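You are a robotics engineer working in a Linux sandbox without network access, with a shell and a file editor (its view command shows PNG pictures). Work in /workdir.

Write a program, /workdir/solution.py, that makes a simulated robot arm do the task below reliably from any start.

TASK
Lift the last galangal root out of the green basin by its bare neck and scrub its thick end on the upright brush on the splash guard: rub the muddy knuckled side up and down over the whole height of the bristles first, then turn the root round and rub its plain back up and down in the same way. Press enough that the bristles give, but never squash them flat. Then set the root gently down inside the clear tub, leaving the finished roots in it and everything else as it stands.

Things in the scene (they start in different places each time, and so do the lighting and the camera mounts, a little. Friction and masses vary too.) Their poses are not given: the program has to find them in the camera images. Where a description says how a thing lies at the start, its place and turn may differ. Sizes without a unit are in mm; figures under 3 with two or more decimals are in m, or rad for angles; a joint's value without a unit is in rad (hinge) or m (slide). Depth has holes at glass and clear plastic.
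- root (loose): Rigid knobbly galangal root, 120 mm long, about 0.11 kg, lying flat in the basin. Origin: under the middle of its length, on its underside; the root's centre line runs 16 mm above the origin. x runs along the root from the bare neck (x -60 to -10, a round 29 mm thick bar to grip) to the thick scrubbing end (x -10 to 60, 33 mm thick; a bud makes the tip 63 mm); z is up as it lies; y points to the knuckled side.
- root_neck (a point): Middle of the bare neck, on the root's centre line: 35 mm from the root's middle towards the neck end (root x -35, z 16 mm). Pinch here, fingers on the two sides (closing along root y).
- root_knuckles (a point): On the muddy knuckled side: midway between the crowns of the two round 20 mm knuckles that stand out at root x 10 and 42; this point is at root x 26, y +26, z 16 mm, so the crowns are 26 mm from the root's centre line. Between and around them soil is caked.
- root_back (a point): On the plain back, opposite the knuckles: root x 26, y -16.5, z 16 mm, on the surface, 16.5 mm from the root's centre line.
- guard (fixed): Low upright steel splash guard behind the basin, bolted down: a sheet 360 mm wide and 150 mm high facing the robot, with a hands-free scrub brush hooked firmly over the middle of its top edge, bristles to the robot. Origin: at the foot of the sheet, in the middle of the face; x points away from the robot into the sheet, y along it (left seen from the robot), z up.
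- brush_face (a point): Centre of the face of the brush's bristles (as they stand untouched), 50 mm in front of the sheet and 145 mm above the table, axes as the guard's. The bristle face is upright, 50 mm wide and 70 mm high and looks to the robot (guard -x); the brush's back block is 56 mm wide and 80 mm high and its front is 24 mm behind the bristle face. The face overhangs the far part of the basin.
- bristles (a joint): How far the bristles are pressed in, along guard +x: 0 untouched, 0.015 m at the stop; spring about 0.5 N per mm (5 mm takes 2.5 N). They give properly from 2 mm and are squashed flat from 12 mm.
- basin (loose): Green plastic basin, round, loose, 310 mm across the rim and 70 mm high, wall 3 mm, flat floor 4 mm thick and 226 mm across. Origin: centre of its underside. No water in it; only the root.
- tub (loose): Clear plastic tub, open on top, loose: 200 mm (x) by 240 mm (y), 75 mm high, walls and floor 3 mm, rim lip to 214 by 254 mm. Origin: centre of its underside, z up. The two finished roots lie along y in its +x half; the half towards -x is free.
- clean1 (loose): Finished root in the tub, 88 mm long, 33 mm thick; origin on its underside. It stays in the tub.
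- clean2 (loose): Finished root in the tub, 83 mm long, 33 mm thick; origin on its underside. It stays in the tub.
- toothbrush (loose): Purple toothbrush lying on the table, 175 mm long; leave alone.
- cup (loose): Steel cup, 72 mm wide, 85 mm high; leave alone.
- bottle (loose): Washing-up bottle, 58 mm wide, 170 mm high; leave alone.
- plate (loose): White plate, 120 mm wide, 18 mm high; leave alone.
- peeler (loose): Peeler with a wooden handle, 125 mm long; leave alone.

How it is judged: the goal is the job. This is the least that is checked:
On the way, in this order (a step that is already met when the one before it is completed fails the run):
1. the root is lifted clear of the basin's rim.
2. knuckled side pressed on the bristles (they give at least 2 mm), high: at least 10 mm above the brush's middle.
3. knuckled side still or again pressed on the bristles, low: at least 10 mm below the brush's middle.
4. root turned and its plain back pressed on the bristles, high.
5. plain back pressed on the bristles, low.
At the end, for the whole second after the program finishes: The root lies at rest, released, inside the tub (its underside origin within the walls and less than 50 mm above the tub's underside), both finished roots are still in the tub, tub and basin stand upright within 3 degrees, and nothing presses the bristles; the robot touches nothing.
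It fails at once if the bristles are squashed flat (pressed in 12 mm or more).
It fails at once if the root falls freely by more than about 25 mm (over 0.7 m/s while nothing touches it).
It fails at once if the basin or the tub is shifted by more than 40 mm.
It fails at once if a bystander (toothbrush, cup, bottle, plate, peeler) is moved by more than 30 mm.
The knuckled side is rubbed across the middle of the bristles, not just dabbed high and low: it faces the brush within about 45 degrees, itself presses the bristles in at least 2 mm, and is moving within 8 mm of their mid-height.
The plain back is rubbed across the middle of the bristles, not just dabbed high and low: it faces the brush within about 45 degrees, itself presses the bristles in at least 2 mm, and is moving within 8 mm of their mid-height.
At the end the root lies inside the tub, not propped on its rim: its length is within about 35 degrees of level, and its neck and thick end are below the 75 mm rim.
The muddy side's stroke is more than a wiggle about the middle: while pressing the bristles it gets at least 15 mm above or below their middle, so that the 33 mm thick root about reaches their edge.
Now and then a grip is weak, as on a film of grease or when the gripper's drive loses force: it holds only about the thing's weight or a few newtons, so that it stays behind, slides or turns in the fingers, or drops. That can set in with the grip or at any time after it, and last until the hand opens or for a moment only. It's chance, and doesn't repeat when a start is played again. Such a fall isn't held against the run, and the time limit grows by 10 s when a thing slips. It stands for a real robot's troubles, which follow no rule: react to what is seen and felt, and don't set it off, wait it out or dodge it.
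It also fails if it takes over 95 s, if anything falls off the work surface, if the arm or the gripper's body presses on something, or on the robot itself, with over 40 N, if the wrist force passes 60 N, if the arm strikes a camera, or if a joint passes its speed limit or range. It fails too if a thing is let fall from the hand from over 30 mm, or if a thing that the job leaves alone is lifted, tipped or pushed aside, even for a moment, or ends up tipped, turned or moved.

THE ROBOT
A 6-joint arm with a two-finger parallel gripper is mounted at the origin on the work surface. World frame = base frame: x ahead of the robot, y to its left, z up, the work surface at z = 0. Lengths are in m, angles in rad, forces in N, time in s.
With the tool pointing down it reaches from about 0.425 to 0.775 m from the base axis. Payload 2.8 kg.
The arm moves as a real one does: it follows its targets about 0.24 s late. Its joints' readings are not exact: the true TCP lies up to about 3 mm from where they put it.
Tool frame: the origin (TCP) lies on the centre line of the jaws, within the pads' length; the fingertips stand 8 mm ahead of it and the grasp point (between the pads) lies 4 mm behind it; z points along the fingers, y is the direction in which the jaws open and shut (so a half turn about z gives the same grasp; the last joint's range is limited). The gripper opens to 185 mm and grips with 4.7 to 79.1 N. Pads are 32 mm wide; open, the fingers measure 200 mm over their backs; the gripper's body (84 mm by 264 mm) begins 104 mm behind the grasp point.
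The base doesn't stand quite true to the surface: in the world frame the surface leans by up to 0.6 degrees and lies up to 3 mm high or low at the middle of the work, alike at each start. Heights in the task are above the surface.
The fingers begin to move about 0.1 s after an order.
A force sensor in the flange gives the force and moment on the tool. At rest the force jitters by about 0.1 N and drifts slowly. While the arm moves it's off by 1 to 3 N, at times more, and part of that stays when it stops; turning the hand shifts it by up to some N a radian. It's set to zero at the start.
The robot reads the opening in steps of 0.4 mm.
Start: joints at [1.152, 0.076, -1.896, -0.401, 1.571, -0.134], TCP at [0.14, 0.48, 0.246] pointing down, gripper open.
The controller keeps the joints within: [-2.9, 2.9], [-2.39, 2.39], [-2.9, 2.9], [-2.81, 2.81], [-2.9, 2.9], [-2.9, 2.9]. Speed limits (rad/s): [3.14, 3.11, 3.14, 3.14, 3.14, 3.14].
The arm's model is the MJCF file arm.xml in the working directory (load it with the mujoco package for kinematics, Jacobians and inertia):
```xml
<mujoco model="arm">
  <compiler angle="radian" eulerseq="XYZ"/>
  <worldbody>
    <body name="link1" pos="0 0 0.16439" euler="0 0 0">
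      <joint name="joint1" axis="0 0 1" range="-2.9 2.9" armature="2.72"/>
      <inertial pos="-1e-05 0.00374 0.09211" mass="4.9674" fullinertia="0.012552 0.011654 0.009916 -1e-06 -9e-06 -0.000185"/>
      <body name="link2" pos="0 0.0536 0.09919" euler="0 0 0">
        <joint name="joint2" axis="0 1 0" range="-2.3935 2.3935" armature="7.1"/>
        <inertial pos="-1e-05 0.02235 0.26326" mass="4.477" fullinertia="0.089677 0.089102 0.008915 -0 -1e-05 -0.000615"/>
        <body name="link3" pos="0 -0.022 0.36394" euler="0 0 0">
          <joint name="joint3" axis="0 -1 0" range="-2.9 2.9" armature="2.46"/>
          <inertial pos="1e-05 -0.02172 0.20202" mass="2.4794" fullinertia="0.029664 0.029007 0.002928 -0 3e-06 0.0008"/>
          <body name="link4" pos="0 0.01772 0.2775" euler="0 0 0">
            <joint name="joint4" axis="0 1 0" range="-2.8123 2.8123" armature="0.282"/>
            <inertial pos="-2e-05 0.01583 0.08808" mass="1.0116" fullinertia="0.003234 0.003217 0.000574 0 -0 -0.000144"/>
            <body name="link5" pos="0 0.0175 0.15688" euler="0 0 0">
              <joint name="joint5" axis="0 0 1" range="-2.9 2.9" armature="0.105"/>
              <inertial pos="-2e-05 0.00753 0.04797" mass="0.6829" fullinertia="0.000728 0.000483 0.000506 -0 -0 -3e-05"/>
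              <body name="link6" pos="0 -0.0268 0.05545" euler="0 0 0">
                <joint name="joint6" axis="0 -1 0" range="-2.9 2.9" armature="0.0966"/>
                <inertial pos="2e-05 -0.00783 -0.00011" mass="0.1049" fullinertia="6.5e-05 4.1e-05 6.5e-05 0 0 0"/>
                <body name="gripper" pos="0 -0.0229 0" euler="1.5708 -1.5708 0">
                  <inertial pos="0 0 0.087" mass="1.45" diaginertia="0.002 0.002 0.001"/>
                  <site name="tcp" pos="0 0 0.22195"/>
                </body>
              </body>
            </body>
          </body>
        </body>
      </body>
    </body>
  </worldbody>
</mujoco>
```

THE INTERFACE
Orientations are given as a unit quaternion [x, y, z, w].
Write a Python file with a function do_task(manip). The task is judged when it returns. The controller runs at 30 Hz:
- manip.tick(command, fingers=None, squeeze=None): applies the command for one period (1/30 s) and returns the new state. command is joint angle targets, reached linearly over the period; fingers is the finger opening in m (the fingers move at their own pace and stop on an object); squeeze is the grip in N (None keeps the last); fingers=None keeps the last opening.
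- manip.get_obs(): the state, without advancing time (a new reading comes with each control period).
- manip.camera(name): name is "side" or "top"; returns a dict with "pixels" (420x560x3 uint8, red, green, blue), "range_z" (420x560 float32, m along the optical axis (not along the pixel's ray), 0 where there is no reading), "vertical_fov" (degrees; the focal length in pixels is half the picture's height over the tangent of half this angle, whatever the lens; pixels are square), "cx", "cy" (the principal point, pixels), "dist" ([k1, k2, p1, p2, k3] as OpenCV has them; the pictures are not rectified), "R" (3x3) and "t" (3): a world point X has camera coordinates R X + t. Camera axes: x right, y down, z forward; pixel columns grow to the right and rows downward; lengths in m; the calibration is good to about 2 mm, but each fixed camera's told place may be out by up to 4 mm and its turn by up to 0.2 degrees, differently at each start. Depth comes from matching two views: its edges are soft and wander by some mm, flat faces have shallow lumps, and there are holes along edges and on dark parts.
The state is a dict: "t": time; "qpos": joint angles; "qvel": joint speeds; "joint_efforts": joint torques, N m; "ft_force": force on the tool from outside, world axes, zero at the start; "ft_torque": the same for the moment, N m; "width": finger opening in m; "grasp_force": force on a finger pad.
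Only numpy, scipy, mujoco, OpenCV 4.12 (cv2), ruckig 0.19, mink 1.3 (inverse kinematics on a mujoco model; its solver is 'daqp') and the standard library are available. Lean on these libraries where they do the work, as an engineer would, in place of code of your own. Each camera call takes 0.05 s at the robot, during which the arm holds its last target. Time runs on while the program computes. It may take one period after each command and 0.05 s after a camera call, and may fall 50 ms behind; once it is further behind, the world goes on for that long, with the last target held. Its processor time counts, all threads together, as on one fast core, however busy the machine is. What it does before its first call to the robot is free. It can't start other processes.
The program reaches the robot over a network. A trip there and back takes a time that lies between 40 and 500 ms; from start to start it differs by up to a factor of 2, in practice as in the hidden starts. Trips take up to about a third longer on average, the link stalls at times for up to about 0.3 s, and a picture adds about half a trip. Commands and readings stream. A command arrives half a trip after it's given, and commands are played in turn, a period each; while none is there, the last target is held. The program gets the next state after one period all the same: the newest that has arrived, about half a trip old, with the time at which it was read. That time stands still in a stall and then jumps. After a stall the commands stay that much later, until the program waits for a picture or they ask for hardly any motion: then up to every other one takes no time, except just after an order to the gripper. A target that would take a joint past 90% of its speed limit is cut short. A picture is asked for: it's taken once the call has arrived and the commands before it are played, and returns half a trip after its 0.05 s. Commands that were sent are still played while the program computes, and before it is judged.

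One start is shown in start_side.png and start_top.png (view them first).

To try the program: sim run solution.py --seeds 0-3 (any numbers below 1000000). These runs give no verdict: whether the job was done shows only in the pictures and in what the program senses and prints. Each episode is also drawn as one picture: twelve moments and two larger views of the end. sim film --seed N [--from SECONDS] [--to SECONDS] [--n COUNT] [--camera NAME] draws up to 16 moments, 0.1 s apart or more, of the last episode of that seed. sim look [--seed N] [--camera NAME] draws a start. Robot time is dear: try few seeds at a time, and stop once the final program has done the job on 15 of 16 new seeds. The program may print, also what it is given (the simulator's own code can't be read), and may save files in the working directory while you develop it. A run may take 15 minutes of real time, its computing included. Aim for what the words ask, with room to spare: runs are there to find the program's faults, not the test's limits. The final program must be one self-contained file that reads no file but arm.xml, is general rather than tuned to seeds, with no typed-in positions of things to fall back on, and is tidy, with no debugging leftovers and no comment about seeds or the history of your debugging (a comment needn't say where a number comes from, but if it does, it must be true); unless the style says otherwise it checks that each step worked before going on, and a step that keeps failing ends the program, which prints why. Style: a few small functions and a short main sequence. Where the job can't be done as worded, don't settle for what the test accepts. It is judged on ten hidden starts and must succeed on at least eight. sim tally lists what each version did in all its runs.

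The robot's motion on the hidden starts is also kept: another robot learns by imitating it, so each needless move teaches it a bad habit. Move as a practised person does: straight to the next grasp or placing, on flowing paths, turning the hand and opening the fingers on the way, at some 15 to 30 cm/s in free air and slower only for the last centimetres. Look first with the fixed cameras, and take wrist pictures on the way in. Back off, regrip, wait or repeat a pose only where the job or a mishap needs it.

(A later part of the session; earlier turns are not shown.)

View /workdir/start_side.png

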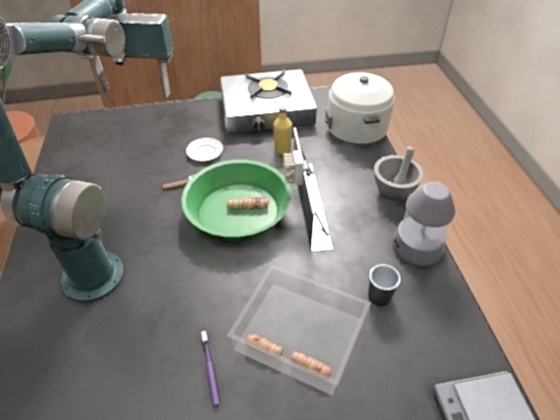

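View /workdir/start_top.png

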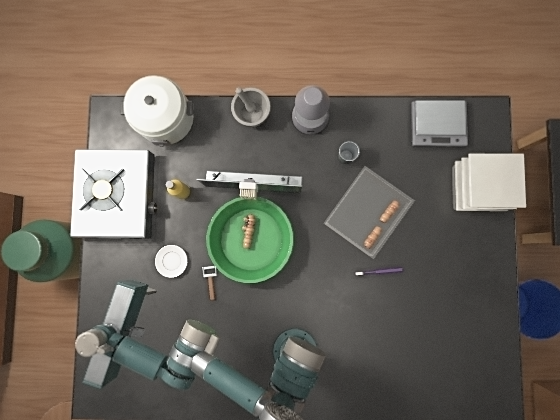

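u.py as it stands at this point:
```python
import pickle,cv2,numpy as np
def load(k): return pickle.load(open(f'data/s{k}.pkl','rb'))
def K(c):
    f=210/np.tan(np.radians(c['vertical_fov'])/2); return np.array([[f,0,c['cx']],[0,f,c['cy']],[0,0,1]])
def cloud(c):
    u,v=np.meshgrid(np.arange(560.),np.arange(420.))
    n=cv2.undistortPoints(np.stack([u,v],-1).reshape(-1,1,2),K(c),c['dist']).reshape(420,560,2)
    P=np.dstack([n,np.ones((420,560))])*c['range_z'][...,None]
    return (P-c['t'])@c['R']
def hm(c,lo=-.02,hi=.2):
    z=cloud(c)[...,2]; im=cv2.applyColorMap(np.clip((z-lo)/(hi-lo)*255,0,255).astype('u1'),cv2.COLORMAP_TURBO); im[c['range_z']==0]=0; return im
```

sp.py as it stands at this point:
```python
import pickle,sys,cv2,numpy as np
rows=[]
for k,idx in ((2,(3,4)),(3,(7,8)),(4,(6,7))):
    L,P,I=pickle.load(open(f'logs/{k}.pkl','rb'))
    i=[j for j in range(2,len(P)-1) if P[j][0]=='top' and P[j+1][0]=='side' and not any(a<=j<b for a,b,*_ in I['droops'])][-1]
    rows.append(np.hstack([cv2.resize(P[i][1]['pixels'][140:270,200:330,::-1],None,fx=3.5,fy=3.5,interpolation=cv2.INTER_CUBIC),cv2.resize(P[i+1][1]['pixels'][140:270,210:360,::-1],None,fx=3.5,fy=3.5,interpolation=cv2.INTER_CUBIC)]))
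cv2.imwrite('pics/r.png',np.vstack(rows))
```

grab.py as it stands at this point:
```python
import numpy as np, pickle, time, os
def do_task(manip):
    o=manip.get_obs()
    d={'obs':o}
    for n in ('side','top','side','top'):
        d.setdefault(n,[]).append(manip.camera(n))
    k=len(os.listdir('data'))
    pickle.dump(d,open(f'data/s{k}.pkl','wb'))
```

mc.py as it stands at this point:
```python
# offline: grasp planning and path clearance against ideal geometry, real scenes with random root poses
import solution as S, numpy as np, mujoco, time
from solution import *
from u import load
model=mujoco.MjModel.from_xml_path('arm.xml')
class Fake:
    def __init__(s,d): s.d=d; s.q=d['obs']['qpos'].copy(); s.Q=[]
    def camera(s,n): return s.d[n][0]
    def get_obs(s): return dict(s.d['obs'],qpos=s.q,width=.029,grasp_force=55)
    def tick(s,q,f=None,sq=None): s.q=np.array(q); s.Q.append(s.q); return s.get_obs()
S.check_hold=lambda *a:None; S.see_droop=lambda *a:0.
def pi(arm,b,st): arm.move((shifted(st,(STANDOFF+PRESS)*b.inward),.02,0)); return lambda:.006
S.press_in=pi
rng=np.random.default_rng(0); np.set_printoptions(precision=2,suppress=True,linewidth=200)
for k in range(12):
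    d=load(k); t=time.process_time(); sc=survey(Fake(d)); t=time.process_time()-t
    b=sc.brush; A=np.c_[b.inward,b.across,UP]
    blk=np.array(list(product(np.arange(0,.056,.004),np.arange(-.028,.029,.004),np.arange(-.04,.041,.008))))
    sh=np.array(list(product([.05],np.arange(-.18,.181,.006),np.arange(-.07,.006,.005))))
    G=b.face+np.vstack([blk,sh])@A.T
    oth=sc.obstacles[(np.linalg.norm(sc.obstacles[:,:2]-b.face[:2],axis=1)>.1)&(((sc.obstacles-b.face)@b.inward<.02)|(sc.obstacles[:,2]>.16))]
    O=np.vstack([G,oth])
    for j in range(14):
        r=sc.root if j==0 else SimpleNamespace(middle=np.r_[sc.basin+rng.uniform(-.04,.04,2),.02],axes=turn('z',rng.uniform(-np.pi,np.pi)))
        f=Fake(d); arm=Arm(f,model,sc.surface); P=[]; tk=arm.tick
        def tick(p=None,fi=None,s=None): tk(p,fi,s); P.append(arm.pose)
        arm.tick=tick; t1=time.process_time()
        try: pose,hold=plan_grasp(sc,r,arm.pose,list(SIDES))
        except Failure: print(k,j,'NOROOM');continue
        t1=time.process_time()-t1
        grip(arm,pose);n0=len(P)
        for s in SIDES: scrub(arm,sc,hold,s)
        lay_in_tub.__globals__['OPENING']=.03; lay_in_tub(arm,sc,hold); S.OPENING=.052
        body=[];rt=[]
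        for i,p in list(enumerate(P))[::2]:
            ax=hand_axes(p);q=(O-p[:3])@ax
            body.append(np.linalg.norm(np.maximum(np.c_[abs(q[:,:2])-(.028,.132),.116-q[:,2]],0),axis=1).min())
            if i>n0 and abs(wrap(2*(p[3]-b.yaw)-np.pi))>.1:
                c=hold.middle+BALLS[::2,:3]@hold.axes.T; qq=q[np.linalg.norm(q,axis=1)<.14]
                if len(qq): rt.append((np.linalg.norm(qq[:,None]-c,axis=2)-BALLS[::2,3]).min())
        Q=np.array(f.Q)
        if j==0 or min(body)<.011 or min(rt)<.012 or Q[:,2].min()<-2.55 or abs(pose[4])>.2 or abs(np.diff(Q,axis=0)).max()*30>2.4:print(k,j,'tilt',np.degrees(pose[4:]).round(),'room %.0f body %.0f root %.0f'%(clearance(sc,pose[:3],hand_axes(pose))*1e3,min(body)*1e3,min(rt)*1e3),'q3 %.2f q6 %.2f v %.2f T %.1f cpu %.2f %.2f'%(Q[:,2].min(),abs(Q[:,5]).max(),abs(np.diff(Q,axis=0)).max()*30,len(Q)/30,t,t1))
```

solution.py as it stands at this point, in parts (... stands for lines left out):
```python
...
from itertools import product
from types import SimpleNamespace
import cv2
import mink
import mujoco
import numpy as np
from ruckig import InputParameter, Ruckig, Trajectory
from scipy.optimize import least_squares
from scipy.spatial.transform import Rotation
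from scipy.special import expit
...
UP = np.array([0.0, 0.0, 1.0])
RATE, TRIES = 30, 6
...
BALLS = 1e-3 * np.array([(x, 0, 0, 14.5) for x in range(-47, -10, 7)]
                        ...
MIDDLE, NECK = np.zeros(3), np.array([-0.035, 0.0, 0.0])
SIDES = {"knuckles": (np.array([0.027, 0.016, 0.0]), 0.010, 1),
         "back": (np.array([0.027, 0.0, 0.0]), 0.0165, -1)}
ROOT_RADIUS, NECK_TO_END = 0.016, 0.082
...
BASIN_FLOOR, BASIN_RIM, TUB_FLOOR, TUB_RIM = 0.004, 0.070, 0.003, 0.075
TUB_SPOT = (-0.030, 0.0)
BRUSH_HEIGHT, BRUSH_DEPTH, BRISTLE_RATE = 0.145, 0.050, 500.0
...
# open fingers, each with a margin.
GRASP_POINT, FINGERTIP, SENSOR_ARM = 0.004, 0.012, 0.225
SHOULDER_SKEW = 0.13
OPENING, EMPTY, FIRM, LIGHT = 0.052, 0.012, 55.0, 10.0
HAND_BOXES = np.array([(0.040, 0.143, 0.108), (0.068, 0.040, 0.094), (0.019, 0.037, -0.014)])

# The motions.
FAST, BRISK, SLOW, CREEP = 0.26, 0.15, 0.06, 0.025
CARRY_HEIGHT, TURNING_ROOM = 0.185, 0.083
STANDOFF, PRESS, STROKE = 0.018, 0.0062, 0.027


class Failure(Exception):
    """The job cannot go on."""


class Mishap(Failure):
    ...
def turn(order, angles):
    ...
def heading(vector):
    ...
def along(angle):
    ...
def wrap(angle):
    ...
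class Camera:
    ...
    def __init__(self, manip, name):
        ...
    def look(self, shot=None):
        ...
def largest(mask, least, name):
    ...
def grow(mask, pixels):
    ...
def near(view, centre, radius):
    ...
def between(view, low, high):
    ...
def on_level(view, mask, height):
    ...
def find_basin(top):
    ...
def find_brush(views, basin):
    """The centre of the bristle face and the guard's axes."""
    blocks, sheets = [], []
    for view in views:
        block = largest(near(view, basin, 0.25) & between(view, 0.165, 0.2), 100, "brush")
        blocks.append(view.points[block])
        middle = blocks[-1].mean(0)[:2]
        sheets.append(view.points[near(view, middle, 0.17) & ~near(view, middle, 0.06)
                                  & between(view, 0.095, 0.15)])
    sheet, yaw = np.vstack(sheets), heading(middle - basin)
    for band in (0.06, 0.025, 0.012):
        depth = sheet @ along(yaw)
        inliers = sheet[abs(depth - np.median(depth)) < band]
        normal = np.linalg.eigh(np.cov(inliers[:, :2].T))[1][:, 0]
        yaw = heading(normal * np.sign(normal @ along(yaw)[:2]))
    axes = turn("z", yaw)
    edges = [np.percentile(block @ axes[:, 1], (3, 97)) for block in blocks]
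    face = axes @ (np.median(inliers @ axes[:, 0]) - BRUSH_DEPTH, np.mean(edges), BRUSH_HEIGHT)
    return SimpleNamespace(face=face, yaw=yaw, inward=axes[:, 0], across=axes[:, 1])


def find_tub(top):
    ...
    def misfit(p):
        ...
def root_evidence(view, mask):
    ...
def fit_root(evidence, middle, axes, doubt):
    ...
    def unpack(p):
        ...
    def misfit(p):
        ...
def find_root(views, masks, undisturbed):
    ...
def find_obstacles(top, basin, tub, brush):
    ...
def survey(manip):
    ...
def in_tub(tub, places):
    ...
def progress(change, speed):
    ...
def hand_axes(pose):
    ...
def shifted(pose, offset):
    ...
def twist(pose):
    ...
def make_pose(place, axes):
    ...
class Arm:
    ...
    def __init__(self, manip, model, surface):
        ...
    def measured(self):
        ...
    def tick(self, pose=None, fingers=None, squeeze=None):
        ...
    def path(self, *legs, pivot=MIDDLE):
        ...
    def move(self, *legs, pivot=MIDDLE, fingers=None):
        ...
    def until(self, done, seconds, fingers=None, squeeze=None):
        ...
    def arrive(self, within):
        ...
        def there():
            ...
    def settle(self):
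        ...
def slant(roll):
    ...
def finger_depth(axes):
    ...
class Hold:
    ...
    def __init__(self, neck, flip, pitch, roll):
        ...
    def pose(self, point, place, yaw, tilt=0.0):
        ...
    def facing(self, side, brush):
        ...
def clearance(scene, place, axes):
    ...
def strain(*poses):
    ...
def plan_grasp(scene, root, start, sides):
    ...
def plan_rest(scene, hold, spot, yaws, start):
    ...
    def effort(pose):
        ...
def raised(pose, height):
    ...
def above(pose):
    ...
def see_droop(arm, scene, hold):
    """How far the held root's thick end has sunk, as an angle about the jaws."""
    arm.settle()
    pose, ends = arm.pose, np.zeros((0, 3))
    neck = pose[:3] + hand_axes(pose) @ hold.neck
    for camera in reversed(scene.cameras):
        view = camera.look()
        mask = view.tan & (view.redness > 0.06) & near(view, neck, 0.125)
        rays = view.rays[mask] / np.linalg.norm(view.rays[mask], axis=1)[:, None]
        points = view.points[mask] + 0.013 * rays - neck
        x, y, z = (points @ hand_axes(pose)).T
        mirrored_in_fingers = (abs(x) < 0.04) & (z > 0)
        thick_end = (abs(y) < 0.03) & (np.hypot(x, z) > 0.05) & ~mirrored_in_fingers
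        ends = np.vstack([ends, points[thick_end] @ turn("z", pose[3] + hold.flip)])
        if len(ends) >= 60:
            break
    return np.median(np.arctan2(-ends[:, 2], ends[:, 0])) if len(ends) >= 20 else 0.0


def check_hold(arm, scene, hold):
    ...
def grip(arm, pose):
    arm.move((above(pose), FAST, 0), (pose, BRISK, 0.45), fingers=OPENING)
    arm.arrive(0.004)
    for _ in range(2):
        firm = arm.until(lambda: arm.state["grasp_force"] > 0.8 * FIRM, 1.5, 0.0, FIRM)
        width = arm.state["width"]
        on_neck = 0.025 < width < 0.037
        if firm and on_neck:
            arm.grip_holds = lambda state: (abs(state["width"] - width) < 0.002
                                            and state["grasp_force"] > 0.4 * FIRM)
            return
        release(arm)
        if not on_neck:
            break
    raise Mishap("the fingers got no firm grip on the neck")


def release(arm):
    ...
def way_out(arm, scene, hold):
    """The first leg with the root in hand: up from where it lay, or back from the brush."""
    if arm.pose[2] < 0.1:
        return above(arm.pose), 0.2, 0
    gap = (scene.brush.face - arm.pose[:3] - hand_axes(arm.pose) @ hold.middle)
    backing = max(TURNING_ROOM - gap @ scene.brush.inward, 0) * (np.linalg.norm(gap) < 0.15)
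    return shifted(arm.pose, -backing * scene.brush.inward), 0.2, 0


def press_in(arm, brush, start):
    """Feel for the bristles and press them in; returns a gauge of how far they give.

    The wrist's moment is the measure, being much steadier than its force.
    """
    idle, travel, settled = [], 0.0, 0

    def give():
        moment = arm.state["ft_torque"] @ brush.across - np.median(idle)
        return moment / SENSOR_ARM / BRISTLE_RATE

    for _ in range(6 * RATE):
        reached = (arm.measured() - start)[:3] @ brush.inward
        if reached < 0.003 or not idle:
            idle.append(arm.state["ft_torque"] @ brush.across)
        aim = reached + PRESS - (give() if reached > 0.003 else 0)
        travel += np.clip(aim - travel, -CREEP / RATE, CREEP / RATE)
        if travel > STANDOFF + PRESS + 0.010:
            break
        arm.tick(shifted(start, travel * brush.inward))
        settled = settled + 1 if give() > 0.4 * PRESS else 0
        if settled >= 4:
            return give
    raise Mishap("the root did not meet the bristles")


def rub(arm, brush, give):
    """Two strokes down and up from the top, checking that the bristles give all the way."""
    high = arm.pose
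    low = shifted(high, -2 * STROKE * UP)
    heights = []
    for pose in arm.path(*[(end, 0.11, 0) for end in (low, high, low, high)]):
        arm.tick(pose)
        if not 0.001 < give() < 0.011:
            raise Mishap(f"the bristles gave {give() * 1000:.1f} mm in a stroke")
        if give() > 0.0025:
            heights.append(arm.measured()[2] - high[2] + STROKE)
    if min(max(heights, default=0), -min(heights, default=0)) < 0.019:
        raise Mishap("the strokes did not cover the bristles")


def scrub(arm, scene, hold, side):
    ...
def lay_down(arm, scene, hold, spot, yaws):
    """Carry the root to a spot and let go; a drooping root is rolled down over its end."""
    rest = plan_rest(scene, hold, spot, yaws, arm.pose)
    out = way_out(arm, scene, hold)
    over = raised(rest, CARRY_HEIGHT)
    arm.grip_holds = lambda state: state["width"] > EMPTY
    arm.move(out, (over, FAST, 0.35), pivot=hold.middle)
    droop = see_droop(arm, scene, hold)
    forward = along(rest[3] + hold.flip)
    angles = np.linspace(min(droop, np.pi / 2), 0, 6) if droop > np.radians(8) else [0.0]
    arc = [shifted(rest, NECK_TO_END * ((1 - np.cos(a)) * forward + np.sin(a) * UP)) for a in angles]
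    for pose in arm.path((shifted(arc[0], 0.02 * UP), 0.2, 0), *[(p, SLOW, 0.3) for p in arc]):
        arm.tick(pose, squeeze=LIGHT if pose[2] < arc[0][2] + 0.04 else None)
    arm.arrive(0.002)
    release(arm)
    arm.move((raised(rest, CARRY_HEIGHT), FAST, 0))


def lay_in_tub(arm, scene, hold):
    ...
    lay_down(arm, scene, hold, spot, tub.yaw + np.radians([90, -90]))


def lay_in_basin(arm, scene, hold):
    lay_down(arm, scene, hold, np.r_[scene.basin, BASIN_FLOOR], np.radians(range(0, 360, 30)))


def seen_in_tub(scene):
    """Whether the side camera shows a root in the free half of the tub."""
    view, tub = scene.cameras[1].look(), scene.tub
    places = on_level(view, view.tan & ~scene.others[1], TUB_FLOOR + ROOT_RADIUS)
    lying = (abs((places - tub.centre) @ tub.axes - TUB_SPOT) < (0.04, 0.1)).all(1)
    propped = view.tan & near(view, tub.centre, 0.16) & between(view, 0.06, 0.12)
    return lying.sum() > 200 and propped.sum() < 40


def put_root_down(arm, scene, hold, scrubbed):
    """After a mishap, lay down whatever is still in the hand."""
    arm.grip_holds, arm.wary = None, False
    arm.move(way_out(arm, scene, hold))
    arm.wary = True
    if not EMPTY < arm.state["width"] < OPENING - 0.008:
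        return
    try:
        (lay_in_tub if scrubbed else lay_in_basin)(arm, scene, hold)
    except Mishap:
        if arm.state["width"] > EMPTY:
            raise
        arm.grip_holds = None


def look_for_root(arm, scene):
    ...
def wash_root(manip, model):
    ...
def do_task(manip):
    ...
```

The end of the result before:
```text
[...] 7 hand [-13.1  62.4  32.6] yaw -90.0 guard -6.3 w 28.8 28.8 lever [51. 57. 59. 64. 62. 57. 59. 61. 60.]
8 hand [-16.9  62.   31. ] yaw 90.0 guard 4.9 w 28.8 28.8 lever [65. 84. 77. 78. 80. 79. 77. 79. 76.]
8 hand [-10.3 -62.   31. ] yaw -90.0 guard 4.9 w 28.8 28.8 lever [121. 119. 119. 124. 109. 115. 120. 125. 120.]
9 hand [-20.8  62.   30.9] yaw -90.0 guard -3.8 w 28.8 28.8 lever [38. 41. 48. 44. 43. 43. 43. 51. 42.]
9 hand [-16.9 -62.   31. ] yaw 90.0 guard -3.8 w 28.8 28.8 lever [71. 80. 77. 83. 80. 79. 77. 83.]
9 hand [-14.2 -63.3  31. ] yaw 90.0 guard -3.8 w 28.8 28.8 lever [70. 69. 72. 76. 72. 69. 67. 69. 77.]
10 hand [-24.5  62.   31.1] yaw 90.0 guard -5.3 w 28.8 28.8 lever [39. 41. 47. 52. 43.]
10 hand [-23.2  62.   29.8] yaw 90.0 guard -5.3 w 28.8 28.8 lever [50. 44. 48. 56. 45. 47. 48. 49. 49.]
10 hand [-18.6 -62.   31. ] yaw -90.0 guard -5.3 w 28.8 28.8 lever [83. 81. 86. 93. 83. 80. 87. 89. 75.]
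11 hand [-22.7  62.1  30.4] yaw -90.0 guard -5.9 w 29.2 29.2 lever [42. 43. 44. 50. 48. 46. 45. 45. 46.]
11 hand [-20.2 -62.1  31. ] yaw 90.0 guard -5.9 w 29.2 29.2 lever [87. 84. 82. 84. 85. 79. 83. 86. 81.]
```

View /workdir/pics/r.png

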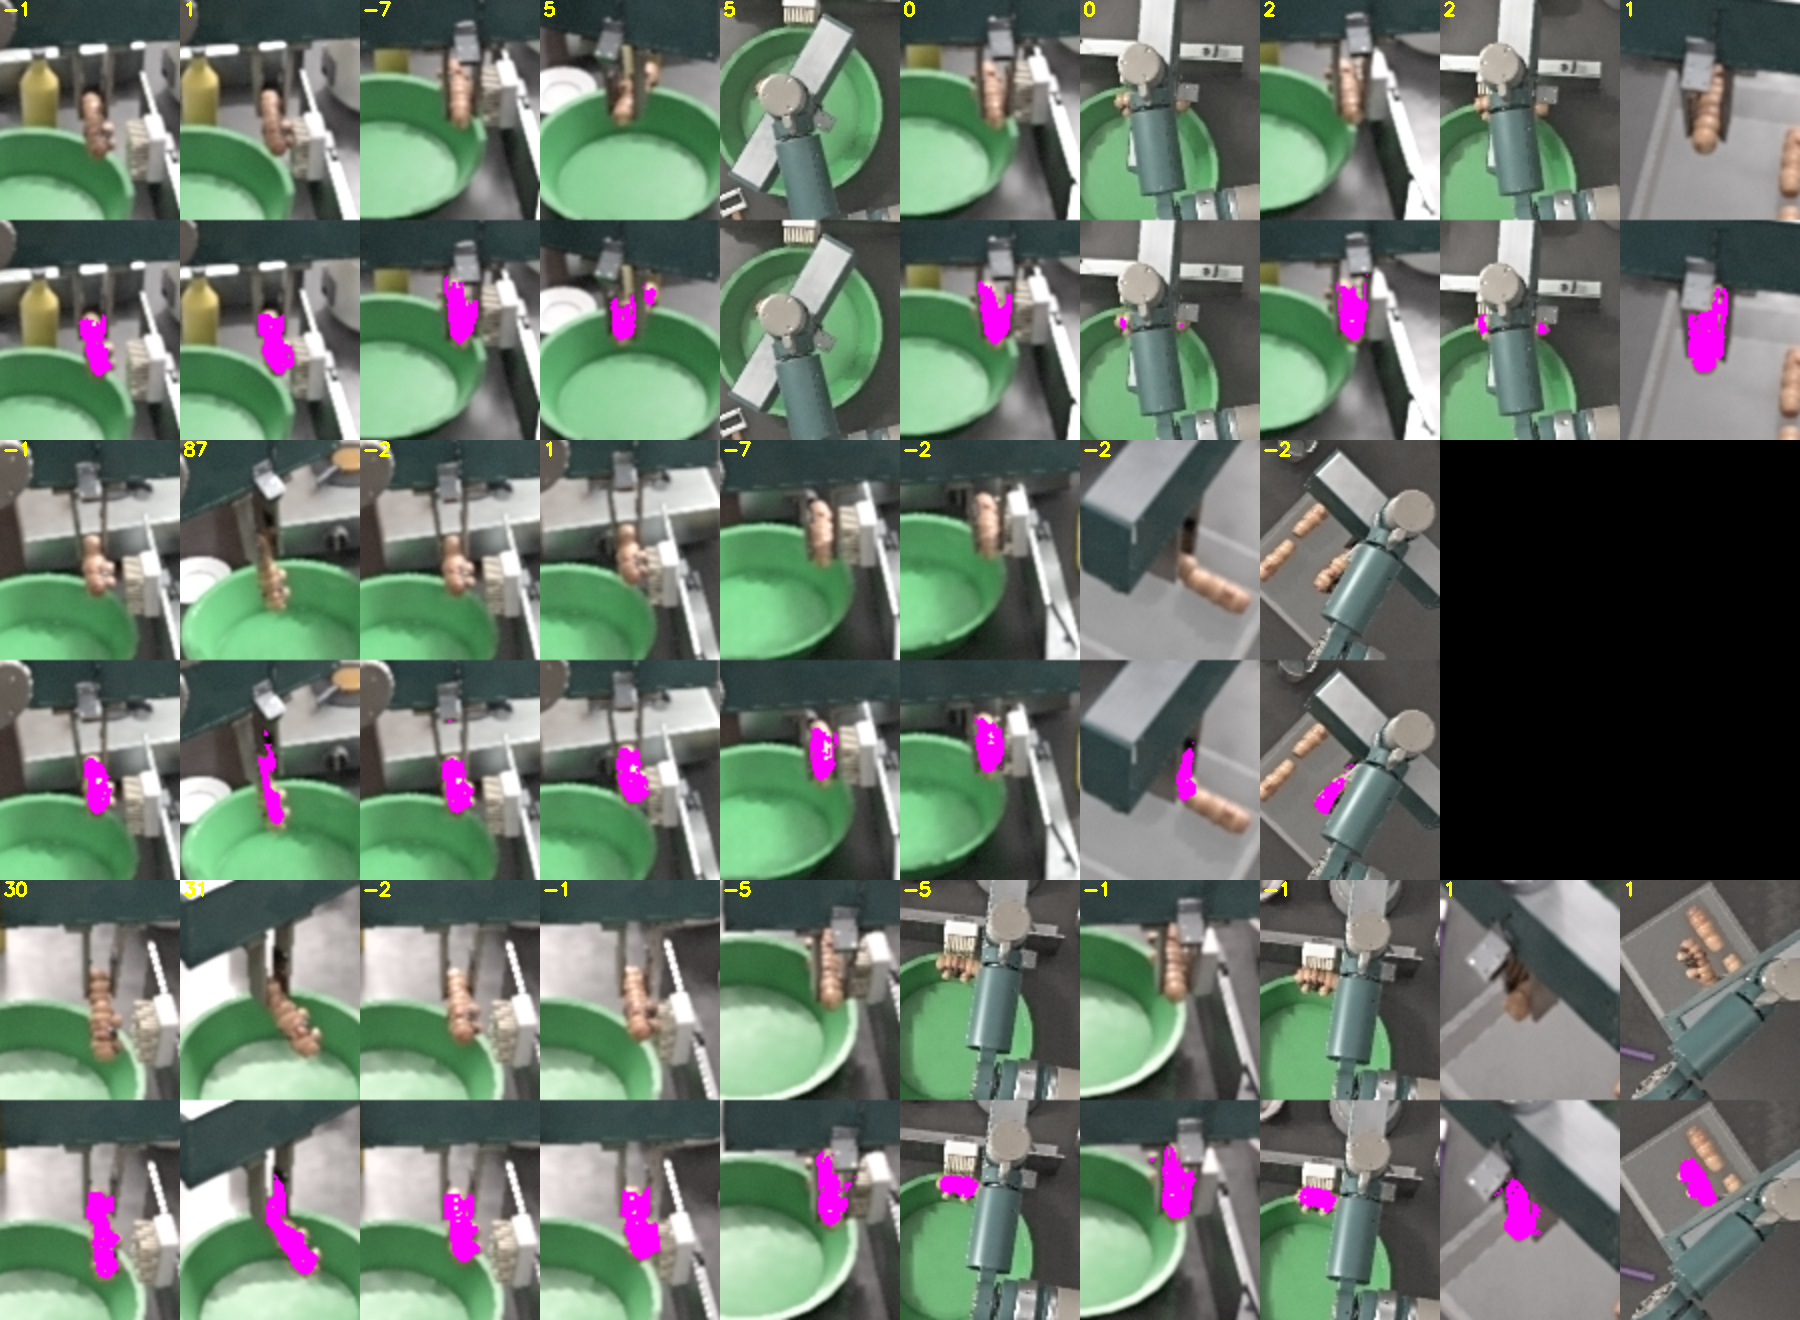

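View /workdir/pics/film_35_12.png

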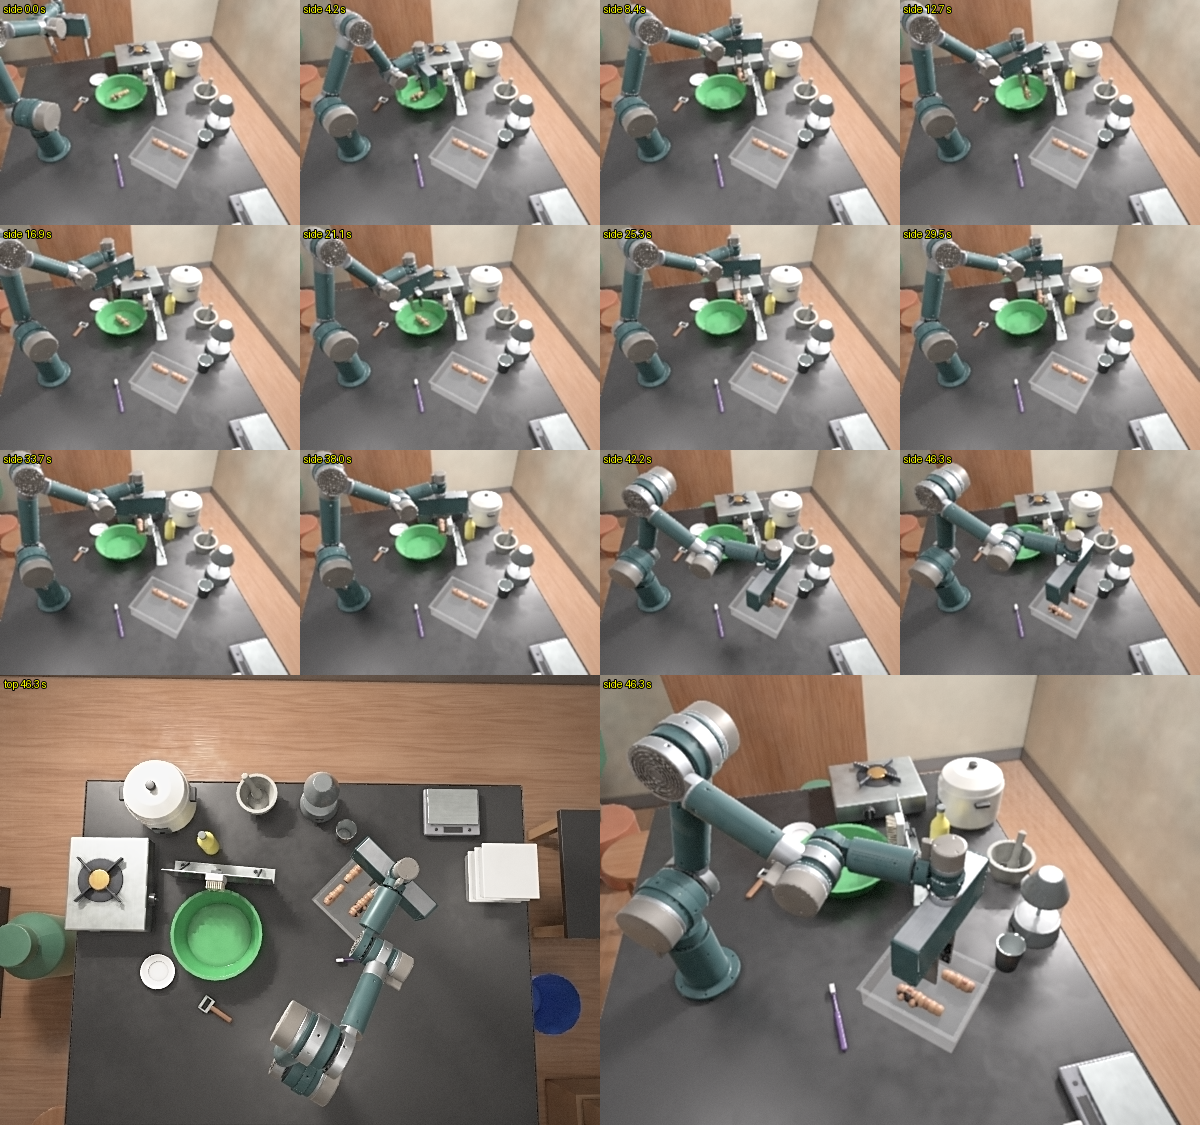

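```bash
cd /workdir; python - <<'E'
s=open('solution.py').read()
def R(a,b):
    global s
    assert s.count(a)==1,a
    s=s.replace(a,b)
R("""    for band in (0.06, 0.025, 0.012):
        depth = sheet @ along(yaw)
        inliers = sheet[abs(depth - np.median(depth)) < band]
""","""    anchor = np.r_[middle, 0] + BRUSH_DEPTH / 2 * along(yaw)
    for band in (0.04, 0.02, 0.012):
        inliers = sheet[abs((sheet - anchor) @ along(yaw)) < band]
        if len(inliers) < 50:
            raise Failure("cannot see the splash guard")
        anchor = inliers.mean(0)
""")
R("CARRY_HEIGHT, TURNING_ROOM = 0.185,","CARRY_HEIGHT, TURNING_ROOM = 0.19,")
R("FAST, BRISK, SLOW, CREEP = 0.26, 0.15, 0.06, 0.025","FAST, BRISK, RUBBING, SLOW, CREEP = 0.27, 0.2, 0.11, 0.06, 0.025")
R("0.018, 0.0062, 0.027","0.019, 0.0063, 0.027")
R("STANDOFF + PRESS + 0.010","STANDOFF + PRESS + 0.009")
R("(above(pose), FAST, 0), (pose, BRISK, 0.45)","(raised(above(pose), CARRY_HEIGHT), FAST, 0), (pose, BRISK, 0.55)")
R("above(arm.pose), 0.2, 0","above(arm.pose), BRISK, 0")
R("scene.brush.inward), 0.2, 0","scene.brush.inward), BRISK, 0")
R("0.02 * UP), 0.2, 0)","0.02 * UP), BRISK, 0)")
R("(end, 0.11, 0)","(end, RUBBING, 0)")
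R("moment / SENSOR_ARM / BRISTLE_RATE","moment / lever / BRISTLE_RATE")
R("    idle, travel, settled = [], 0.0, 0\n","    lever = SENSOR_ARM * hand_axes(start)[2, 2]\n    idle, travel, settled = [], 0.0, 0\n")
R("len(ends) >= 60","len(ends) >= 45")
a=s.index("def seen_in_tub");b=s.index("def put_root_down")
s=s[:a]+'''def seen_in_tub(scene):
    """Whether the cameras show the root lying in the free half of the tub."""
    tub, lying = scene.tub, 0
    for camera, others in zip(scene.cameras[::-1], scene.others[::-1]):
        view = camera.look()
        if (view.tan & near(view, tub.centre, 0.16) & between(view, 0.06, 0.12)).sum() > 40:
            return False
        places = on_level(view, view.tan & ~others, TUB_FLOOR + ROOT_RADIUS)
        lying += (abs((places - tub.centre) @ tub.axes - TUB_SPOT) < (0.04, 0.1)).all(1).sum()
        if lying > 200:
            return True
    return False


'''+s[b:]
R("reversed(scene.cameras)","scene.cameras[::-1]")
open('solution.py','w').write(s)
E
sed -i "s/('side','top','side','top')/('side','top')/; s/k=len(os.listdir('data'))/k=time.time_ns()/" grab.py; sim run grab.py --seeds 15-44 | grep -c ran
python - <<'E'
import os
fs=sorted(f for f in os.listdir('data') if len(f)>10)
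for i,f in enumerate(fs): os.rename('data/'+f,f'data/s{12+i}.pkl')
E
cat > t3.py <<'E'
import solution as S,os
from solution import *
from u import load
ims=[];np.set_printoptions(precision=0,suppress=True)
_f=S.fit_root;FITS=[]
def fr(*a): r=_f(*a);FITS.append(round(r.cost,1));return r
S.fit_root=fr
for k in range(12,len(os.listdir('data'))):
    d=load(k)
    class F:
        def camera(s,n): return d[n][0]
    FITS.clear();sc=survey(F());v=sc.cameras[0].first;b=sc.brush;r=sc.root
    print(k,sc.basin*1e3,round(np.degrees(b.yaw)),np.array([(np.r_[sc.basin,0]-b.face)@a*1e3 for a in(b.inward,b.across)]),sc.tub.centre*1e3,np.array(FITS),round(np.hypot(*(r.middle+r.axes@NECK)[:2]),3))
    rr=(v.rays/np.linalg.norm(v.rays,axis=2)[...,None]).astype('f4')
    im=d['top'][0]['pixels'][...,::-1].copy()
    t=sc.tub
    for p,col in [(r.middle+r.axes@NECK,(255,0,0)),(b.face+.035*UP,(0,0,255)),(np.r_[t.centre+t.axes@TUB_SPOT,.02],(0,255,255))]+[(b.face+.05*b.inward+s*b.across,(0,0,255)) for s in(-.18,.18)]+[(np.r_[t.centre+t.axes@(a*.107,c*.127),.075],(0,255,0)) for a in(1,-1) for c in(1,-1)]:
        y,x=np.unravel_index((rr@(p-v.eye)).argmax(),rr.shape[:2]);cv2.circle(im,(int(x),int(y)),2,col,-1)
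    ims.append(im[100:320,120:470])
cv2.imwrite('pics/r.png',np.vstack([np.hstack(ims[i:i+5]) for i in range(0,30,5)]))
E
python t3.py; sed -i 's/for k in range(12)/for k in range(42)/; s/range(14)/range(3)/; s/if j==0 or min(body)<.011/if (j==0 and abs(pose[4:]).max()>.01) or min(body)<.009/' mc.py; OMP_NUM_THREADS=1 python mc.py
```

View /workdir/pics/r.png

```text
30
12 [444. 139.] -6 [-138.   -8.] [ 436. -240.] [12. 33.] 0.512
13 [517.   8.] -1 [-144.   -2.] [ 424. -350.] [13. 33.] 0.567
14 [424. 251.] -6 [-130.   -1.] [ 472. -322.] [29. 18.] 0.495
15 [467. 176.] -2 [-136.  -10.] [ 399. -311.] [15. 37.] 0.546
16 [446.  21.] 0 [-140.  -11.] [ 522. -368.] [31. 18.] 0.452
17 [474. 197.] -6 [-134.    6.] [ 513. -296.] [19. 39.] 0.564
18 [506. 139.] -6 [-140.    3.] [ 532. -317.] [31. 20.] 0.486
19 [498. 206.] 2 [-136.    8.] [ 452. -230.] [11. 29.] 0.563
20 [454. 231.] 0 [-136.    7.] [ 547. -137.] [33. 22.] 0.489
21 [511. 142.] -6 [-133.    2.] [ 446. -241.] [30. 16.] 0.514
22 [457.  60.] -1 [-148.   -6.] [ 399. -334.] [14. 35.] 0.498
23 [441. 225.] 3 [-134.   -0.] [ 597. -316.] [21. 41.] 0.517
24 [452.  55.] -3 [-123.    0.] [ 486. -335.] [41. 24.] 0.441
25 [471. 137.] -6 [-143.   -0.] [ 556. -219.] [16. 38.] 0.505
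26 [406. 249.] -3 [-143.  -12.] [ 589. -190.] [24. 34.] 0.539
27 [481.  67.] 2 [-135.    7.] [ 408. -220.] [44. 22.] 0.5
28 [405. 157.] -2 [-136.   11.] [ 488. -321.] [23. 39.] 0.494
29 [503.  39.] -1 [-125.  -11.] [ 442. -291.] [39. 26.] 0.483
30 [482.  91.] -4 [-136.   -7.] [ 476. -240.] [27. 15.] 0.435
31 [519. 103.] 2 [-138.    3.] [ 440. -266.] [33. 16.] 0.522
32 [502.  31.] 6 [-140.  -11.] [ 508. -305.] [19. 43.] 0.507
33 [489. 152.] -1 [-136.   -1.] [ 424. -407.] [30. 18.] 0.503
34 [460.  64.] 3 [-135.   -3.] [ 394. -323.] [28. 14.] 0.43
35 [441.   7.] 2 [-130.   -9.] [ 431. -325.] [34. 18.] 0.427
36 [491. 105.] -5 [-140.    9.] [ 534. -295.] [17. 40.] 0.543
37 [444. 222.] -2 [-137.    6.] [ 475. -365.] [28. 15.] 0.466
38 [501. 143.] 5 [-134.    0.] [ 443. -270.] [32. 20.] 0.474
39 [443.  23.] 3 [-144.    8.] [ 368. -278.] [17. 37.] 0.492
40 [497. 109.] 5 [-138.   -4.] [ 383. -179.] [42. 23.] 0.47
41 [472. 156.] 6 [-140.    4.] [ 463. -186.] [15. 32.] 0.54
Traceback (most recent call last):
  File "/workdir/mc.py", line 33, in <module>
    lay_in_tub.__globals__['OPENING']=.03; lay_in_tub(arm,sc,hold); S.OPENING=.052
                                           ~~~~~~~~~~^^^^^^^^^^^^^
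  File "/workdir/solution.py", line 650, in lay_in_tub
    lay_down(arm, scene, hold, spot, tub.yaw + np.radians([90, -90]))
    ~~~~~~~~^^^^^^^^^^^^^^^^^^^^^^^^^^^^^^^^^^^^^^^^^^^^^^^^^^^^^^^^^
  File "/workdir/solution.py", line 641, in lay_down
    arm.tick(pose, squeeze=LIGHT if pose[2] < arc[0][2] + 0.04 else None)
    ~~~~~~~~^^^^^^^^^^^^^^^^^^^^^^^^^^^^^^^^^^^^^^^^^^^^^^^^^^^^^^^^^^^^^
TypeError: tick() got an unexpected keyword argument 'squeeze'
```

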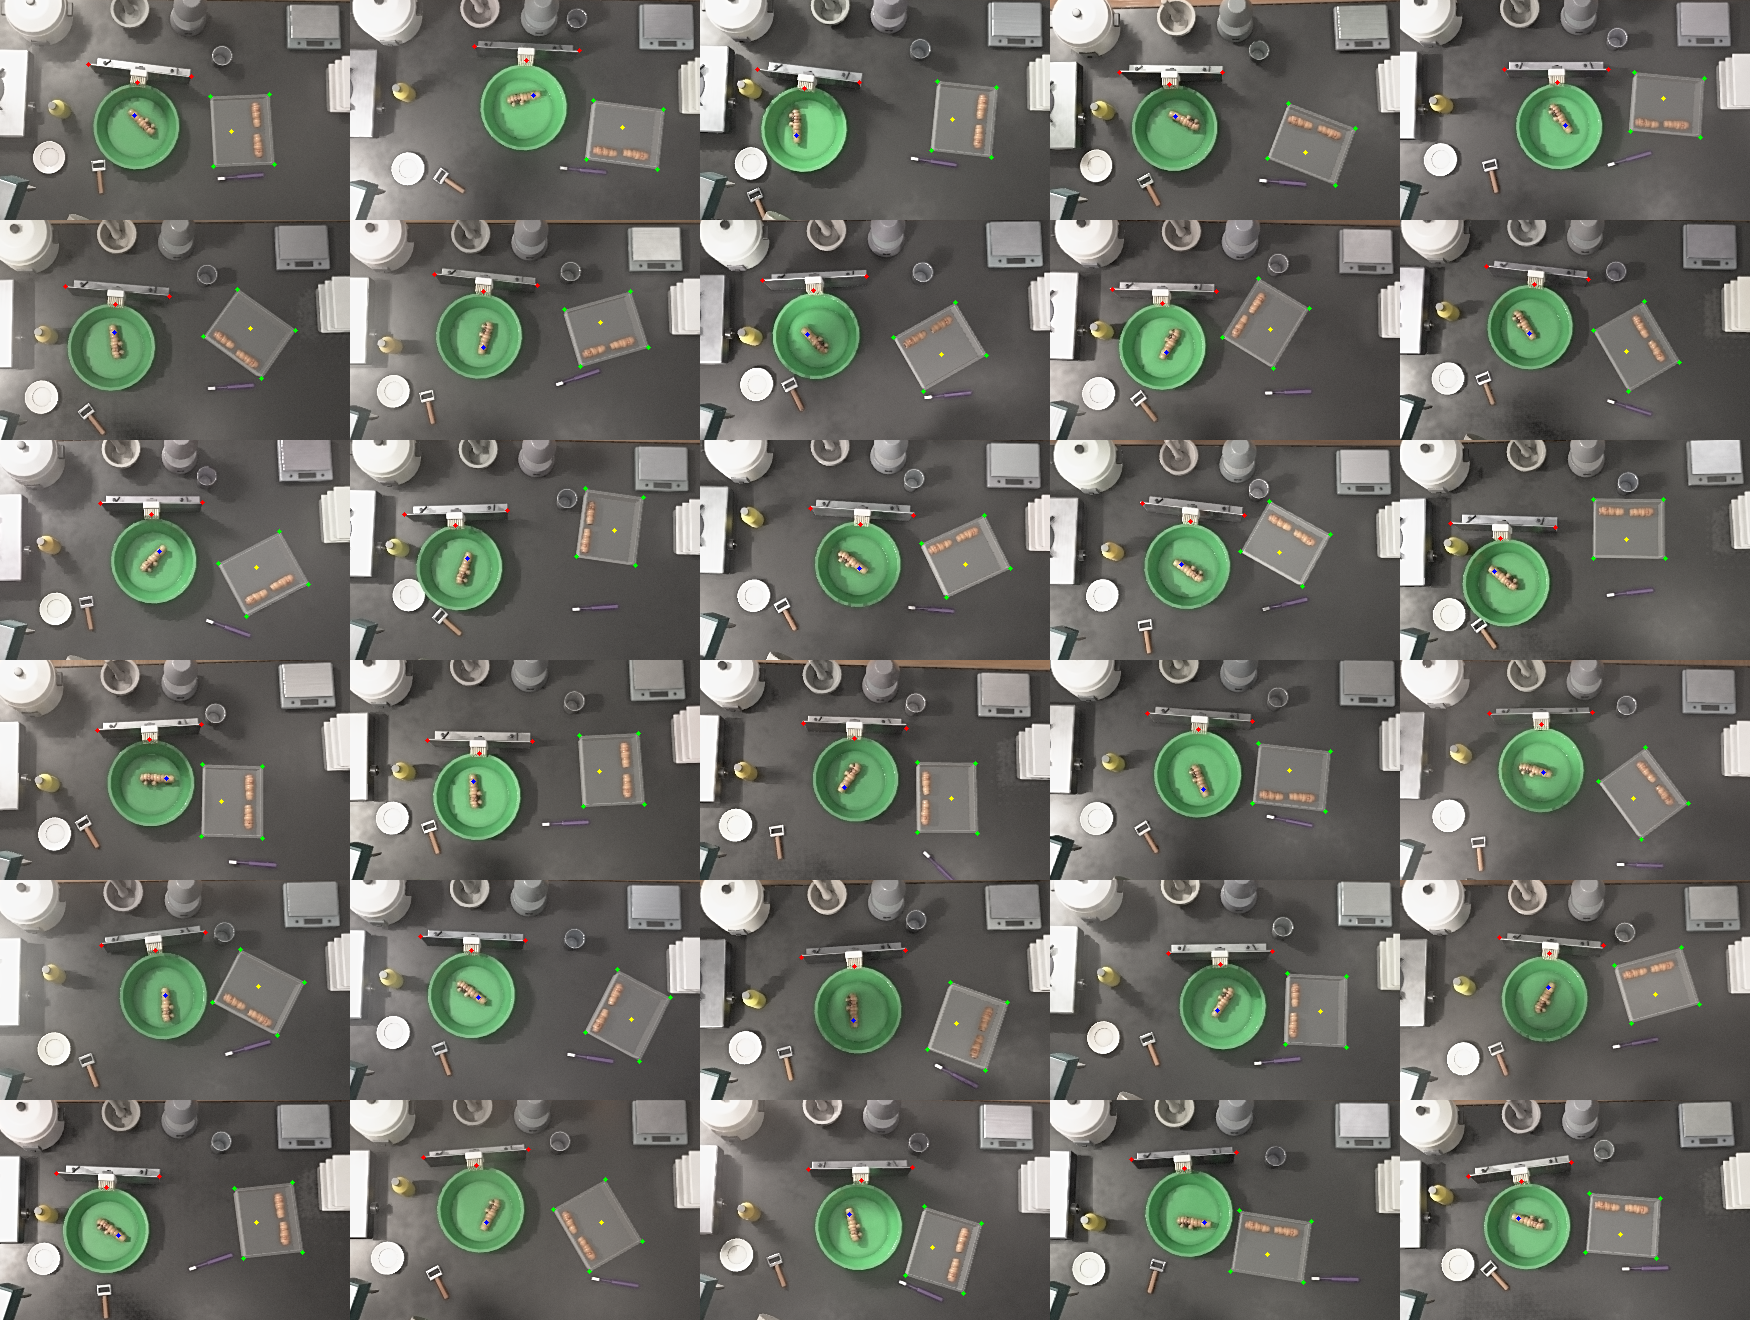

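```bash
cd /workdir; sed -i 's/def tick(p=None,fi=None,s=None): tk(p,fi,s)/def tick(p=None,fingers=None,squeeze=None): tk(p,fingers,squeeze)/' mc.py; OMP_NUM_THREADS=1 python mc.py; cat solution.py devtail.py > dev.py; sim run dev.py --seeds 15-18
```

```text
0 2 tilt [0. 0.] room 20 body 53 root 12 q3 -2.34 q6 1.85 v 1.87 T 22.4 cpu 0.25 0.00
1 0 tilt [0. 8.] room 1 body 17 root 22 q3 -2.29 q6 1.90 v 1.75 T 23.2 cpu 0.22 0.01
7 0 tilt [  0. -12.] room 7 body 19 root 22 q3 -2.17 q6 1.80 v 1.79 T 21.9 cpu 0.21 0.03
8 0 tilt [-15.   0.] room 6 body 19 root 22 q3 -2.35 q6 1.68 v 2.02 T 23.1 cpu 0.20 0.01
10 0 tilt [5. 0.] room 8 body 20 root 22 q3 -2.33 q6 2.16 v 1.70 T 21.7 cpu 0.19 0.01
12 0 tilt [-10.  -0.] room 5 body 17 root 22 q3 -2.37 q6 1.78 v 2.00 T 21.7 cpu 0.22 0.01
13 0 tilt [29. 14.] room 3 body 15 root 22 q3 -2.05 q6 1.31 v 1.74 T 24.5 cpu 0.20 0.18
13 1 tilt [20.  4.] room 5 body 16 root 22 q3 -2.10 q6 1.39 v 1.64 T 24.2 cpu 0.20 0.04
15 0 tilt [-15.   0.] room 5 body 20 root 22 q3 -2.38 q6 1.82 v 1.89 T 22.3 cpu 0.21 0.01
16 1 tilt [0. 0.] room 20 body 53 root 12 q3 -2.46 q6 1.53 v 1.81 T 22.9 cpu 0.19 0.00
16 2 tilt [30. -5.] room 3 body 13 root 22 q3 -2.22 q6 1.26 v 1.51 T 22.2 cpu 0.19 0.10
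21 1 tilt [-15.   0.] room 8 body 22 root 22 q3 -2.29 q6 2.16 v 1.89 T 22.0 cpu 0.18 0.02
23 2 tilt [-15.   0.] room 9 body 22 root 22 q3 -2.37 q6 1.82 v 1.89 T 22.3 cpu 0.18 0.04
24 2 tilt [-15.   4.] room 3 body 11 root 22 q3 -2.50 q6 1.58 v 1.90 T 23.0 cpu 0.19 0.14
25 0 tilt [ 0. -4.] room 1 body 17 root 22 q3 -2.29 q6 1.68 v 1.77 T 21.5 cpu 0.20 0.01
26 0 tilt [-15.   0.] room 4 body 16 root 22 q3 -2.41 q6 2.01 v 1.89 T 21.6 cpu 0.20 0.05
26 1 tilt [-15.   4.] room 3 body 8 root 11 q3 -2.42 q6 2.01 v 1.90 T 22.5 cpu 0.20 0.07
27 0 tilt [5. 0.] room 1 body 13 root 22 q3 -2.26 q6 1.47 v 1.94 T 23.2 cpu 0.17 0.00
28 2 tilt [ 29. -14.] room -1 body 11 root 22 q3 -2.18 q6 1.38 v 1.55 T 21.9 cpu 0.18 0.21
29 2 tilt [25.  4.] room 1 body 5 root 22 q3 -2.40 q6 2.25 v 1.56 T 24.0 cpu 0.18 0.06
30 2 tilt [-15. -12.] room 1 body 18 root 22 q3 -2.54 q6 1.68 v 1.89 T 21.7 cpu 0.16 0.07
31 0 tilt [ 0. -4.] room 2 body 18 root 23 q3 -2.36 q6 1.70 v 2.05 T 23.1 cpu 0.16 0.00
36 2 tilt [-15. -12.] room 0 body 23 root 17 q3 -2.44 q6 1.71 v 1.89 T 21.8 cpu 0.17 0.06
37 2 tilt [-15.   0.] room 0 body 13 root 22 q3 -2.39 q6 2.42 v 1.89 T 22.2 cpu 0.15 0.04
40 0 tilt [0. 0.] room 13 body 44 root 23 q3 -2.60 q6 2.14 v 2.10 T 23.1 cpu 0.15 0.00
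40 1 tilt [0. 0.] room 0 body 17 root 14 q3 -2.60 q6 1.48 v 1.83 T 22.9 cpu 0.15 0.00
40 2 tilt [0. 0.] room 20 body 53 root 23 q3 -2.60 q6 2.14 v 2.06 T 22.5 cpu 0.15 0.00
41 0 tilt [-15. -12.] room 1 body 14 root 22 q3 -2.50 q6 1.63 v 1.89 T 21.6 cpu 0.15 0.06
seed 15: ran (28.42 s, 0.17 s of it while the program computed)
  peaks (forces smoothed over 0.04 s; joint_speed as a share of its limit): {'wrist_N': 4.22, 'joint_speed': 0.63}
  printed:
     root [0.466 0.125 0.02 ] [-132.    0.   -0.] rel basin [ 22. -13.] cost 12.2
      grasp [ 48. -10.   0.] twist 0.68 room 4.6
     t=6.4 droop -3.3 pics 1
      contact -1.0 give 3.9 6.5 9.1
     t=12.0 droop 2.6 pics 1
     t=15.3 droop -5.0 pics 1
      contact -1.1 give 3.9 6.2 9.3
     t=20.6 droop -0.4 pics 1
     t=23.3 droop -0.3 pics 1
    Done: the root is scrubbed on both sides and lies in the tub.
    log 13
seed 16: ran (28.84 s, 0.17 s of it while the program computed)
  peaks (forces smoothed over 0.04 s; joint_speed as a share of its limit): {'wrist_N': 4.08, 'joint_speed': 0.6}
  printed:
     root [0.499 0.148 0.02 ] [-117.    0.   -0.] rel basin [ 32. -27.] cost 14.3
      grasp [ 63. -15.  -0.] twist 0.89 room 5.0
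     t=6.4 droop -2.7 pics 1
      contact 1.4 give 3.6 5.9 8.7
     t=12.2 droop 0.1 pics 1
     t=15.4 droop -7.9 pics 1
      contact -3.3 give 3.5 6.0 8.8
     t=20.6 droop -1.9 pics 1
     t=23.6 droop -0.0 pics 1
    Done: the root is scrubbed on both sides and lies in the tub.
    log 12
seed 17: ran (33.12 s, 0.33 s of it while the program computed)
  peaks (forces smoothed over 0.04 s; joint_speed as a share of its limit): {'wrist_N': 4.01, 'joint_speed': 0.49}
  printed:
     root [0.559 0.008 0.02 ] [102.  -0.  -0.] rel basin [42. -0.] cost 12.5
      grasp [-71.  29.  14.] twist -1.06 room 0.9
     t=9.3 droop 1.3 pics 1
      contact 2.7 give 4.0 5.9 8.5
     t=15.1 droop 3.7 pics 1
     t=18.4 droop 0.3 pics 2
      contact -4.1 give 3.9 6.0 8.2
     t=24.1 droop 5.9 pics 2
     t=27.3 droop 18.3 pics 2
    Done: the root is scrubbed on both sides and lies in the tub.
    log 15
seed 18: ran (29.35 s, 0.16 s of it while the program computed)
  peaks (forces smoothed over 0.04 s; joint_speed as a share of its limit): {'wrist_N': 8.61, 'joint_speed': 0.65}
  printed:
     root [0.436 0.293 0.02 ] [ 6. -0.  0.] rel basin [13. 41.] cost 17.0
      grasp [6. 0. 0.] twist -0.39 room 20.0
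     t=6.5 droop -1.3 pics 1
      contact -0.2 give 4.0 6.1 8.5
     t=12.1 droop 2.5 pics 1
     t=15.4 droop -6.6 pics 1
      contact -7.1 give 3.6 6.1 8.9
     t=20.6 droop -2.8 pics 1
     t=23.9 droop 1.8 pics 1
    Done: the root is scrubbed on both sides and lies in the tub.
    log 14
seed 15 drawn, picture: /workdir/pics/film_71_15.png
seed 16 drawn, picture: /workdir/pics/film_71_16.png
seed 17 drawn, picture: /workdir/pics/film_71_17.png
seed 18 drawn, picture: /workdir/pics/film_71_18.png
4 run
```

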